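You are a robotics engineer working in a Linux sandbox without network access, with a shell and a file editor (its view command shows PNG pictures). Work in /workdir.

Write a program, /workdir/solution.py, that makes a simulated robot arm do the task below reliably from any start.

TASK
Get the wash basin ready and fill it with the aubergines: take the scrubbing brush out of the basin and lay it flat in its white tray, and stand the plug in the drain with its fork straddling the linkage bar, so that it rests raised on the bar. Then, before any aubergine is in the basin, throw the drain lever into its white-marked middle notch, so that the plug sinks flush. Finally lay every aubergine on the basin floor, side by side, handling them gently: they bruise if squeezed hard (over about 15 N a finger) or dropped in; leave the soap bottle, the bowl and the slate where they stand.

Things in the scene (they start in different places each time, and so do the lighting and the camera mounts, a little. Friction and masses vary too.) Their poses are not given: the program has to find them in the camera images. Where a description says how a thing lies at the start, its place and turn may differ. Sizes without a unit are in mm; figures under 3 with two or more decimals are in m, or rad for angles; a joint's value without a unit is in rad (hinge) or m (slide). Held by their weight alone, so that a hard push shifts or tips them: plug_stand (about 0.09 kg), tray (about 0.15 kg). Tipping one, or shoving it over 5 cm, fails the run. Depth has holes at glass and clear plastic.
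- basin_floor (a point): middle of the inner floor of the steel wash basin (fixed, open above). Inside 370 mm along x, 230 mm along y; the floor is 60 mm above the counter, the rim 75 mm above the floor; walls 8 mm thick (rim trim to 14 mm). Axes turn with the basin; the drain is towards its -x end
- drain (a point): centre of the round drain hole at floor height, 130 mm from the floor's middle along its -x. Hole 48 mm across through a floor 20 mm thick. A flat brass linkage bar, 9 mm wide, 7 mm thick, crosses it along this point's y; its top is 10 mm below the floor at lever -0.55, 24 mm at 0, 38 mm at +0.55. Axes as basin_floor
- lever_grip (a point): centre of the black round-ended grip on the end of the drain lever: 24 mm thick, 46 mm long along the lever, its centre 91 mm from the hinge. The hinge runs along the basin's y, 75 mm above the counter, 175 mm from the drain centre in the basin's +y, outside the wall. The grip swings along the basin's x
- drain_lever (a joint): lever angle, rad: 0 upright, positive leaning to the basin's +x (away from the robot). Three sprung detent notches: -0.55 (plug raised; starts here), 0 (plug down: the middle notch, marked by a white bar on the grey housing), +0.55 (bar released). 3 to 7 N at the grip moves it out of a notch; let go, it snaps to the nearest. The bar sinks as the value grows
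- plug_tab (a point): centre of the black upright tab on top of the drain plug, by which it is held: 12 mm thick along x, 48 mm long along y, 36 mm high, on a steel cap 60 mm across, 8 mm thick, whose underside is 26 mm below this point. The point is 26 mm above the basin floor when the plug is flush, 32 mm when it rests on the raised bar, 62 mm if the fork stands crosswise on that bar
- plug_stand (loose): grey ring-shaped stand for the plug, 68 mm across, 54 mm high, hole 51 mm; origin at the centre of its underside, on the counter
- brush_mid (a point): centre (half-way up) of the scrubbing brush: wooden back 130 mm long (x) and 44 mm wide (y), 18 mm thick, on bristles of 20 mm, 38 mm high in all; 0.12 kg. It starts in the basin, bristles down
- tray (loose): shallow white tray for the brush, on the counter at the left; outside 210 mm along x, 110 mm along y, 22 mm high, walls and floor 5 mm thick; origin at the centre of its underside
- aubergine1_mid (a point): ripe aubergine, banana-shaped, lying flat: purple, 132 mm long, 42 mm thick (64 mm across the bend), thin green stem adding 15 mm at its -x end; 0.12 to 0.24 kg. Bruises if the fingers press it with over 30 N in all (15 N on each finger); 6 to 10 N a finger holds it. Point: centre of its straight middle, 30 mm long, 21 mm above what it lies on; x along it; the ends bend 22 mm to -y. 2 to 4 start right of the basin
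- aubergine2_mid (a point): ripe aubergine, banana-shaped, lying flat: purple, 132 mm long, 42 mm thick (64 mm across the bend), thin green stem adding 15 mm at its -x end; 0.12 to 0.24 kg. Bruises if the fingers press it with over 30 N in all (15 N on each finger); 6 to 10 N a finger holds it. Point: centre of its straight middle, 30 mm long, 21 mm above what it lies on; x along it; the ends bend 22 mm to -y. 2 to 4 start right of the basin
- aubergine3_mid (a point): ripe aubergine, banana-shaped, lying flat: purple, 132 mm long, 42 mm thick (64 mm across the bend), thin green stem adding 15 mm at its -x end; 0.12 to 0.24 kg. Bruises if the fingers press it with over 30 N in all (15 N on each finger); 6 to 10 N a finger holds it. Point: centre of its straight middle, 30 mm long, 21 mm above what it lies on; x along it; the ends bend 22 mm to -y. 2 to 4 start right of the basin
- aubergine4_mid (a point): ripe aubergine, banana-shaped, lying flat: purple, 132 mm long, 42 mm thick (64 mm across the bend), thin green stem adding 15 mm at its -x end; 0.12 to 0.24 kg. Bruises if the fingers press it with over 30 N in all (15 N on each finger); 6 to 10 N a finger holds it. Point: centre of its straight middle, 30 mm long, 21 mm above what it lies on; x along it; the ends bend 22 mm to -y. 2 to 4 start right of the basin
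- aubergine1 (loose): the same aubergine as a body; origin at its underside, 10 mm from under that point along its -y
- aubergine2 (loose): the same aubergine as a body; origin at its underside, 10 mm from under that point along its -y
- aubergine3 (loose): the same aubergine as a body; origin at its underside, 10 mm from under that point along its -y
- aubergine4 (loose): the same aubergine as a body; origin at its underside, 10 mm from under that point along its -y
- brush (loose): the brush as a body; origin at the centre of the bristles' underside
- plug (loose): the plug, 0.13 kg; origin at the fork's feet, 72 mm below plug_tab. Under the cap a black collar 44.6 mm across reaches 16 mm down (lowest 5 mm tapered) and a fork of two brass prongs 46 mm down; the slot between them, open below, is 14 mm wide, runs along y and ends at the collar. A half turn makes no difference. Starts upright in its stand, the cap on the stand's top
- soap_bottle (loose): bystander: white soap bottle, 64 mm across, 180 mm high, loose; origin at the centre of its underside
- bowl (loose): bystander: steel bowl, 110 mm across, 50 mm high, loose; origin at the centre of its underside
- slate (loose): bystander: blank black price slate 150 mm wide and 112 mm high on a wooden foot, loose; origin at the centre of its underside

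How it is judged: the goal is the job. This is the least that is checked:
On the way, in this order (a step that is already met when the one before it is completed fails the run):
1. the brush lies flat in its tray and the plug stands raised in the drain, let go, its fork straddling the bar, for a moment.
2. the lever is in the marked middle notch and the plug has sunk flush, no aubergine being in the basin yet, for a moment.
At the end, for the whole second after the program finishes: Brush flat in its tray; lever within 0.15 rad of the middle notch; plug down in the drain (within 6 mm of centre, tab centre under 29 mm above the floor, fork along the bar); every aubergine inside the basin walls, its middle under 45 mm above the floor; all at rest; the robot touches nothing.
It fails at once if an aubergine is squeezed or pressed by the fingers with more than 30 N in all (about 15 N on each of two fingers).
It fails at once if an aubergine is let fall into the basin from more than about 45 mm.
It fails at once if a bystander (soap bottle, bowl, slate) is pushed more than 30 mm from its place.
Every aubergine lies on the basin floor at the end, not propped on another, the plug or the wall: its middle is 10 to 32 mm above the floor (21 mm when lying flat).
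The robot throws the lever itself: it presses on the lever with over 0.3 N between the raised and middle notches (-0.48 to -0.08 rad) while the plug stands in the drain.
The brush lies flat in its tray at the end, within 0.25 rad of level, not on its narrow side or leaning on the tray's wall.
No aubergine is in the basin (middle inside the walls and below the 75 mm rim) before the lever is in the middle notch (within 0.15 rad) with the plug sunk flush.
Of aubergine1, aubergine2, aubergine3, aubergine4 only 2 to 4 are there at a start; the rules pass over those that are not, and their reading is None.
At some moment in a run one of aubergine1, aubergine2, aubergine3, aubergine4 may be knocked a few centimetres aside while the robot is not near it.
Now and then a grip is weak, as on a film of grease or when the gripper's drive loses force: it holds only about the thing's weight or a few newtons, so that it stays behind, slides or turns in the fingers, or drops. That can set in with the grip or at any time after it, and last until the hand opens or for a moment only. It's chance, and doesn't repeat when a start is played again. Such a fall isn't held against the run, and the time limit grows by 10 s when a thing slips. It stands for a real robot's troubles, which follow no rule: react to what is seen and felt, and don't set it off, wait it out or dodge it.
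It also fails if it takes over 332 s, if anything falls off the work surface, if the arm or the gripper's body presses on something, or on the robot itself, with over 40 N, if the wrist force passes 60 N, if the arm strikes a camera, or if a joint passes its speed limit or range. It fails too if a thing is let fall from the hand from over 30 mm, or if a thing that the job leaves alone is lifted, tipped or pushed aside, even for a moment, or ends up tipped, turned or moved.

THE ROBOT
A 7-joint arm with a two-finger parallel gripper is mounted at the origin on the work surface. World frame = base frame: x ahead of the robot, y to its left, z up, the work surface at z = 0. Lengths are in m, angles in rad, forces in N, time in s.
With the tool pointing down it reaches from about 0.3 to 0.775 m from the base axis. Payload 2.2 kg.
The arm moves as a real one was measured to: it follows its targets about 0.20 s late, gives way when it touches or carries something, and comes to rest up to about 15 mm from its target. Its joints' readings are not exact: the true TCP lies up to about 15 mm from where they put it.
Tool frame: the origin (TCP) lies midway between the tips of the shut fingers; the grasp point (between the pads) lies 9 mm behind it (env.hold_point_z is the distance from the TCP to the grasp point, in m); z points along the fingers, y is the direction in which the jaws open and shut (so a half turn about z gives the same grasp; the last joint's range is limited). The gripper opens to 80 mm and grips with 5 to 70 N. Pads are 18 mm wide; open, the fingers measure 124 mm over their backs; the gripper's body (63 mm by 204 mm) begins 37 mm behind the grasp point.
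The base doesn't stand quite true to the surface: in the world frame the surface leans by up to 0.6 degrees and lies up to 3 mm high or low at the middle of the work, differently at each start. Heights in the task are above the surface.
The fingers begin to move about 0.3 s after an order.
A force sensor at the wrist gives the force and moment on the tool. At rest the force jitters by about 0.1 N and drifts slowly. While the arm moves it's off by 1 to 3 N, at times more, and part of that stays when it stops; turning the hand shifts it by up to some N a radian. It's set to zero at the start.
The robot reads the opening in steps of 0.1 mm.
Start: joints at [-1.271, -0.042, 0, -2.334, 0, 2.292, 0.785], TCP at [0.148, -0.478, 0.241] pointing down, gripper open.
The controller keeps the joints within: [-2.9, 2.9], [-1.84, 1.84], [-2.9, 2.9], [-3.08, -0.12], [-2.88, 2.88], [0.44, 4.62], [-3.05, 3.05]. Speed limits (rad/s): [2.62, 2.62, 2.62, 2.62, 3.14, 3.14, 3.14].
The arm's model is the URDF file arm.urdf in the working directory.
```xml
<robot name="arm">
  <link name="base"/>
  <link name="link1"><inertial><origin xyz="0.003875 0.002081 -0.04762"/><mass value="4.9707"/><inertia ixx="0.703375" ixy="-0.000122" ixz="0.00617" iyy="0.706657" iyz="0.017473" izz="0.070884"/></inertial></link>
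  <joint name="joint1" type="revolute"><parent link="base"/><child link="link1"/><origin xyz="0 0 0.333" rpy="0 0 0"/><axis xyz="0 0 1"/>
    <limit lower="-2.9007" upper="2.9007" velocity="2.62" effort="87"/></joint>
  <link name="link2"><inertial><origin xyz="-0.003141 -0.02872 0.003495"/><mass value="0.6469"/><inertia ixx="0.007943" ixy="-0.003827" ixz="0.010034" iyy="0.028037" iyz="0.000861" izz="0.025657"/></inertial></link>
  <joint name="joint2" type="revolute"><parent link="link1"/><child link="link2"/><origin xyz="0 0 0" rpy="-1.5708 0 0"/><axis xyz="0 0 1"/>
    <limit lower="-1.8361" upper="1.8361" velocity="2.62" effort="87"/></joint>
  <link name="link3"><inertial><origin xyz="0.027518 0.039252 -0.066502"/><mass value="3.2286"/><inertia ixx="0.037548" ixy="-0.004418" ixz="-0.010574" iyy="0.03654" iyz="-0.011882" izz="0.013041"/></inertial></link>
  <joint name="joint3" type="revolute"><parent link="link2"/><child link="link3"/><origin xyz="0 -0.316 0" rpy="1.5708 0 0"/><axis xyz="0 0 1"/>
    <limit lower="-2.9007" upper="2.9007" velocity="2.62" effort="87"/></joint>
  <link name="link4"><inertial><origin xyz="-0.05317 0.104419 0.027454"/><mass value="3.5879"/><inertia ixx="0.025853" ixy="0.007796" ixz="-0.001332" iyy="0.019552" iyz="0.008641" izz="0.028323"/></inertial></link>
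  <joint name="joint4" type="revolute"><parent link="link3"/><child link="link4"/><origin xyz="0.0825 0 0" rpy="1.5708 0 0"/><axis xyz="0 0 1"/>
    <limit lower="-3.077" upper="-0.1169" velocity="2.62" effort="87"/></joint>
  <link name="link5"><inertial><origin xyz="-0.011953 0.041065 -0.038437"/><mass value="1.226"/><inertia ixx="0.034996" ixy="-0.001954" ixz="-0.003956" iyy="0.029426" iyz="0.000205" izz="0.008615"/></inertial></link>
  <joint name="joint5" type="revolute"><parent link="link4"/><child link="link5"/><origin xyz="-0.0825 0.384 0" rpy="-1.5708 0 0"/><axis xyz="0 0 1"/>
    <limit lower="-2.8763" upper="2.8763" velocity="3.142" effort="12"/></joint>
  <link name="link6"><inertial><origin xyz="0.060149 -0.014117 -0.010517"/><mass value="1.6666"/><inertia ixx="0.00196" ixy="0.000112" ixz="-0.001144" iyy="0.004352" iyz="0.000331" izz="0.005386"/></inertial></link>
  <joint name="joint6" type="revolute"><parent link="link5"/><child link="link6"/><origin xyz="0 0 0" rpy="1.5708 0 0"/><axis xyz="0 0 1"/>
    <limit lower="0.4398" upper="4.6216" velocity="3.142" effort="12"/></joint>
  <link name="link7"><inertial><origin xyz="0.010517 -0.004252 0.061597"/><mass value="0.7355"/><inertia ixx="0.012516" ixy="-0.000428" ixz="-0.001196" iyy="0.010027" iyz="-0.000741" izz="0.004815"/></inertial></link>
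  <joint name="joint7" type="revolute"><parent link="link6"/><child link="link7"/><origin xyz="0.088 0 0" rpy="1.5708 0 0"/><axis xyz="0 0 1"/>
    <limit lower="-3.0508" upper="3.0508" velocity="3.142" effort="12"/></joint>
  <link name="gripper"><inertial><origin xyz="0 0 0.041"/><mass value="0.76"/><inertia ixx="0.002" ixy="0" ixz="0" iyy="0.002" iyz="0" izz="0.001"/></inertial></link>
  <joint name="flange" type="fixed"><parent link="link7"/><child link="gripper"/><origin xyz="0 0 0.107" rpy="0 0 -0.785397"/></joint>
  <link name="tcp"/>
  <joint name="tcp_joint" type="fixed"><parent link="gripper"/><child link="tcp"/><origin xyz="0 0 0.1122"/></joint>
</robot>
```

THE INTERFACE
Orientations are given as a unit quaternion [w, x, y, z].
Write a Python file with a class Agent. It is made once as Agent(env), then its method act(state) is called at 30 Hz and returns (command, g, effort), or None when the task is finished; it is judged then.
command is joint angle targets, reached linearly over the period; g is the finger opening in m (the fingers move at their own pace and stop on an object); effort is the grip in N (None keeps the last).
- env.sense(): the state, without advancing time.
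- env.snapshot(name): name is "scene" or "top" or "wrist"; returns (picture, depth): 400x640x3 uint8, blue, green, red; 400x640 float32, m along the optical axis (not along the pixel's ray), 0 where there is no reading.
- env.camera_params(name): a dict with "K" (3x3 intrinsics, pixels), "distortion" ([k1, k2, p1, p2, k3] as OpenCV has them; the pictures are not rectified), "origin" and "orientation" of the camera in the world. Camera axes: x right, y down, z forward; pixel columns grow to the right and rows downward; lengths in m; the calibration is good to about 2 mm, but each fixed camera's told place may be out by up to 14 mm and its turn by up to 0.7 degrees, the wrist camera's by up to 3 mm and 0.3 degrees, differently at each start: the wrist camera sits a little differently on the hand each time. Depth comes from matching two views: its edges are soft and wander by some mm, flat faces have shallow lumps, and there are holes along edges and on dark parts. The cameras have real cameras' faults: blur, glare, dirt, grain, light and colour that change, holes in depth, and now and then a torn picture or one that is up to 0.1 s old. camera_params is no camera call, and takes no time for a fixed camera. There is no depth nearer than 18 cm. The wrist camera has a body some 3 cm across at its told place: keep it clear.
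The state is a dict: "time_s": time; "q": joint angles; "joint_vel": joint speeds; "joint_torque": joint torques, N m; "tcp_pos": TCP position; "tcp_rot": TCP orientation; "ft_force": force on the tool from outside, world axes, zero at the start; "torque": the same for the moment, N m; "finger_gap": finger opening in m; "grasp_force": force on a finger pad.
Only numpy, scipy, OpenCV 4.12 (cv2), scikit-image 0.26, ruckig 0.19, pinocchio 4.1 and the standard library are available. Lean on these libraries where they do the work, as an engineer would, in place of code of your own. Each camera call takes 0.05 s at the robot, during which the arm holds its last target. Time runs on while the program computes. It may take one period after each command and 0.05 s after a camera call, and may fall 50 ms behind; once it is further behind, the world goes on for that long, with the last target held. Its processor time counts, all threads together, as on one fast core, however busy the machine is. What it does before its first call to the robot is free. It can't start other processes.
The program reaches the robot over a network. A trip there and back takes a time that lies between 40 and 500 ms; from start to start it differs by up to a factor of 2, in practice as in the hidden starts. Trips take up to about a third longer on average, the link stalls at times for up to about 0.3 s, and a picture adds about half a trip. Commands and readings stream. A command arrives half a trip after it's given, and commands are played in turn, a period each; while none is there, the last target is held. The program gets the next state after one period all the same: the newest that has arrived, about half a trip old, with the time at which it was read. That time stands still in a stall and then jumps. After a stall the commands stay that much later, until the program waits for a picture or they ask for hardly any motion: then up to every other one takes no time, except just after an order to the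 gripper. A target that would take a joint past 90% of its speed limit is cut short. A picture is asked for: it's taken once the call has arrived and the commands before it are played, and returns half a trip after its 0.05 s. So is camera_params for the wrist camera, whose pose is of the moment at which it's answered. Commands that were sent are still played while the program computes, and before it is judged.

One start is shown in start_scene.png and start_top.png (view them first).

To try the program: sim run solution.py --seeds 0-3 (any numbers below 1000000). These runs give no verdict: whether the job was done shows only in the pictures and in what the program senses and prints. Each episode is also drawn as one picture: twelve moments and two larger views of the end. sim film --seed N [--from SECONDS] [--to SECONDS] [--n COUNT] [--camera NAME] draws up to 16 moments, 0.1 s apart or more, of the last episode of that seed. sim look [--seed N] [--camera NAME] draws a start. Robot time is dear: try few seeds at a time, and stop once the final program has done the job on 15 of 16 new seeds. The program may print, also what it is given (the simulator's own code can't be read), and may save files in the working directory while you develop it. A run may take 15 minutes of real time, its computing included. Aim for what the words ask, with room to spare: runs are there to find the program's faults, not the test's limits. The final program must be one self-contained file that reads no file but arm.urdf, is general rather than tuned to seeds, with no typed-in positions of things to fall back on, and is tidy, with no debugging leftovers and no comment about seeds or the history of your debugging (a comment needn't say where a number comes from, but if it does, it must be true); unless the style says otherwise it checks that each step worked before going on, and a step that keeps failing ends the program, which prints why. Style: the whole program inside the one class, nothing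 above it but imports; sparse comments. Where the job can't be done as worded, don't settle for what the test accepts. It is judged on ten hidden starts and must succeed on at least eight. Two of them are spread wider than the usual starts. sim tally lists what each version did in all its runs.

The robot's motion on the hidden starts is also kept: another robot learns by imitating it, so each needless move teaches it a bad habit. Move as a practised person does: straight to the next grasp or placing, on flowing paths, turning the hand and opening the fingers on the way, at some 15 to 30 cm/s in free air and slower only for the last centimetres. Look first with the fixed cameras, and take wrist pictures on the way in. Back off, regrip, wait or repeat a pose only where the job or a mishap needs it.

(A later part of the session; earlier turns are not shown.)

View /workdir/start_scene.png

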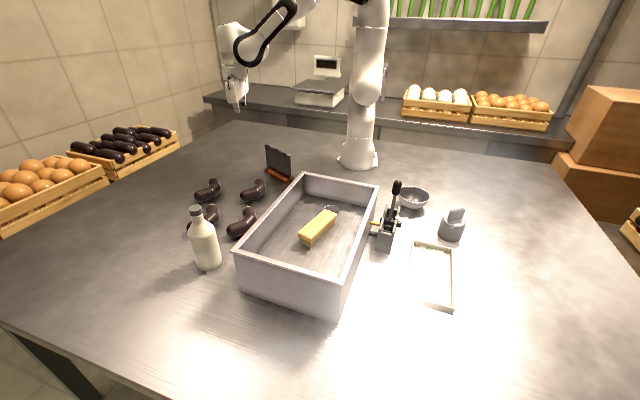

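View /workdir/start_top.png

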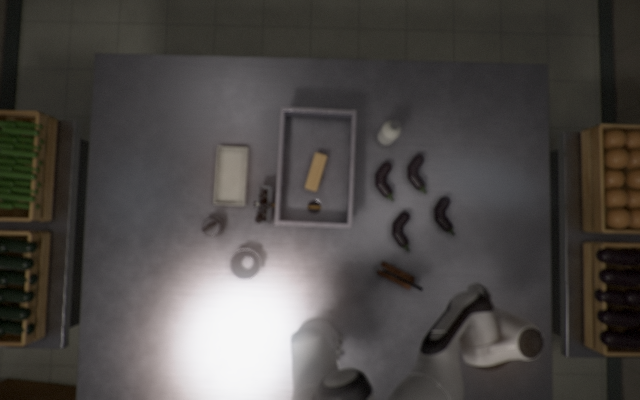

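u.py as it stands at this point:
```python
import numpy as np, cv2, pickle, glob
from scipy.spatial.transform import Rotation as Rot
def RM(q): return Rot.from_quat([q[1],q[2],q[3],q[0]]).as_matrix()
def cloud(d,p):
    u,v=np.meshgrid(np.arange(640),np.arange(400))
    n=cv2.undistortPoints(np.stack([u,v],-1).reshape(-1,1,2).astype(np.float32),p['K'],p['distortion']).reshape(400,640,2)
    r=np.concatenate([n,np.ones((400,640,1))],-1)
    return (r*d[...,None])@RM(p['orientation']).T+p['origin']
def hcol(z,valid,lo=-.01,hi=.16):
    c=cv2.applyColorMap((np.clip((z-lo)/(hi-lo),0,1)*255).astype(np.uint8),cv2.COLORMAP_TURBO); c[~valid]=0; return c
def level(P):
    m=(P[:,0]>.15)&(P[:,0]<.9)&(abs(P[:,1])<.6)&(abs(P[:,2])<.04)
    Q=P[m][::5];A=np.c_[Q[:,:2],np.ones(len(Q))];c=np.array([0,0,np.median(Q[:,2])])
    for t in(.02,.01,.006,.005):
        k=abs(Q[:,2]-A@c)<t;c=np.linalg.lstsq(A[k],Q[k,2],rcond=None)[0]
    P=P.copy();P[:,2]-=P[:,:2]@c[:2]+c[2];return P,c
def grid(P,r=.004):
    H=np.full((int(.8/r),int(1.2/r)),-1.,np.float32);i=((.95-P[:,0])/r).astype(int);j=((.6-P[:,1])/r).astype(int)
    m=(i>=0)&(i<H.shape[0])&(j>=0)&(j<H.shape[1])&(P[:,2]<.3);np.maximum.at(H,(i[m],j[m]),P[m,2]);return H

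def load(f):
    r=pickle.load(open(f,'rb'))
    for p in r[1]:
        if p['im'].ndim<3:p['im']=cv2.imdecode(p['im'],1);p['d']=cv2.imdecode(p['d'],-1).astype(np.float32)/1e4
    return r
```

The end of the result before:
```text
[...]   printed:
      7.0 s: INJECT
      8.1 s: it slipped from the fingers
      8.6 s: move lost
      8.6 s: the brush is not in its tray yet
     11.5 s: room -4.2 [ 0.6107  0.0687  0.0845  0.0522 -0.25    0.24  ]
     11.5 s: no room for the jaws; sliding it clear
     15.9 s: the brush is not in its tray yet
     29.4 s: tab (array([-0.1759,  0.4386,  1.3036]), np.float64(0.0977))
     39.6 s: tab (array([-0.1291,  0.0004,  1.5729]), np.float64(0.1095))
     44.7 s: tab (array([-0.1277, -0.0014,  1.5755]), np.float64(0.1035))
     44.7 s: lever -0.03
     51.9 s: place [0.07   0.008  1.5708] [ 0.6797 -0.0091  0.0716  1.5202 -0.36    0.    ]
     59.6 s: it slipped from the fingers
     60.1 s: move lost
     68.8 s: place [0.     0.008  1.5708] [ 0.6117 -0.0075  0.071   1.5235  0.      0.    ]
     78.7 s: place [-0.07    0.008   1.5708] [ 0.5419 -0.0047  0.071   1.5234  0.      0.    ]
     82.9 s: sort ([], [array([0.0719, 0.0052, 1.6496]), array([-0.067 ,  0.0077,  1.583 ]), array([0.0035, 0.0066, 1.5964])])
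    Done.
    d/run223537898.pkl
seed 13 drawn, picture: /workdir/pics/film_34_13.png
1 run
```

View /workdir/pics/film_34_13.png

```bash
cd /workdir; cat > pl.py <<'E'
from u import *
import sys
log=pickle.load(open(sys.argv[1],'rb'))[0]
t=np.array([l['st']['time_s'] for l in log]);P=np.array([l['st']['tcp_pos'] for l in log]);k=np.r_[True,np.diff(t)>0];t,P=t[k],P[k]
tt=np.arange(0,t[-1],.05);Q=np.array([np.interp(tt,t,P[:,i]) for i in range(3)]).T;v=np.linalg.norm(np.gradient(Q,tt,axis=0),axis=1)
I=np.full((1000,1800,3),255,np.uint8)
cv2.polylines(I,[np.c_[tt/t[-1]*1800,300-v*800].astype(np.int32)],0,(0,0,200));cv2.line(I,(0,60),(1800,60),(200,200,200));cv2.line(I,(0,180),(1800,180),(200,200,200))
cv2.polylines(I,[np.c_[900-Q[:,1]*1700,980-Q[:,2]*1700].astype(np.int32)],0,(200,0,0))
cv2.imwrite('a.png',I);print('still',np.mean(v<.01)*t[-1],t[-1])
E
python3 pl.py d/run222794539.pkl
```

View /workdir/a.png

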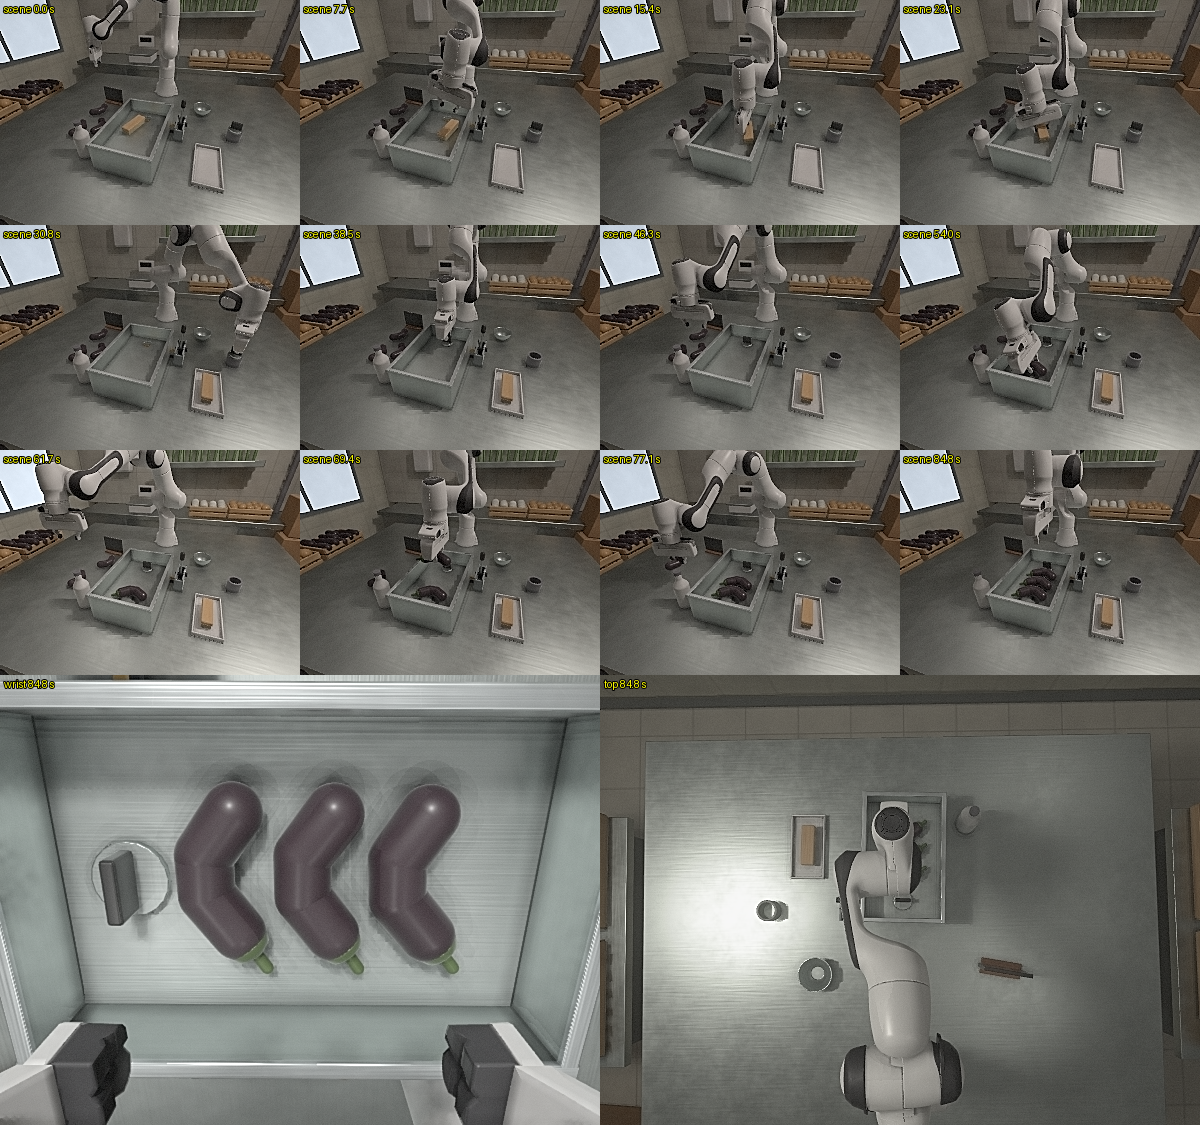

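```text
still 16.29130840672538 62.4167
```

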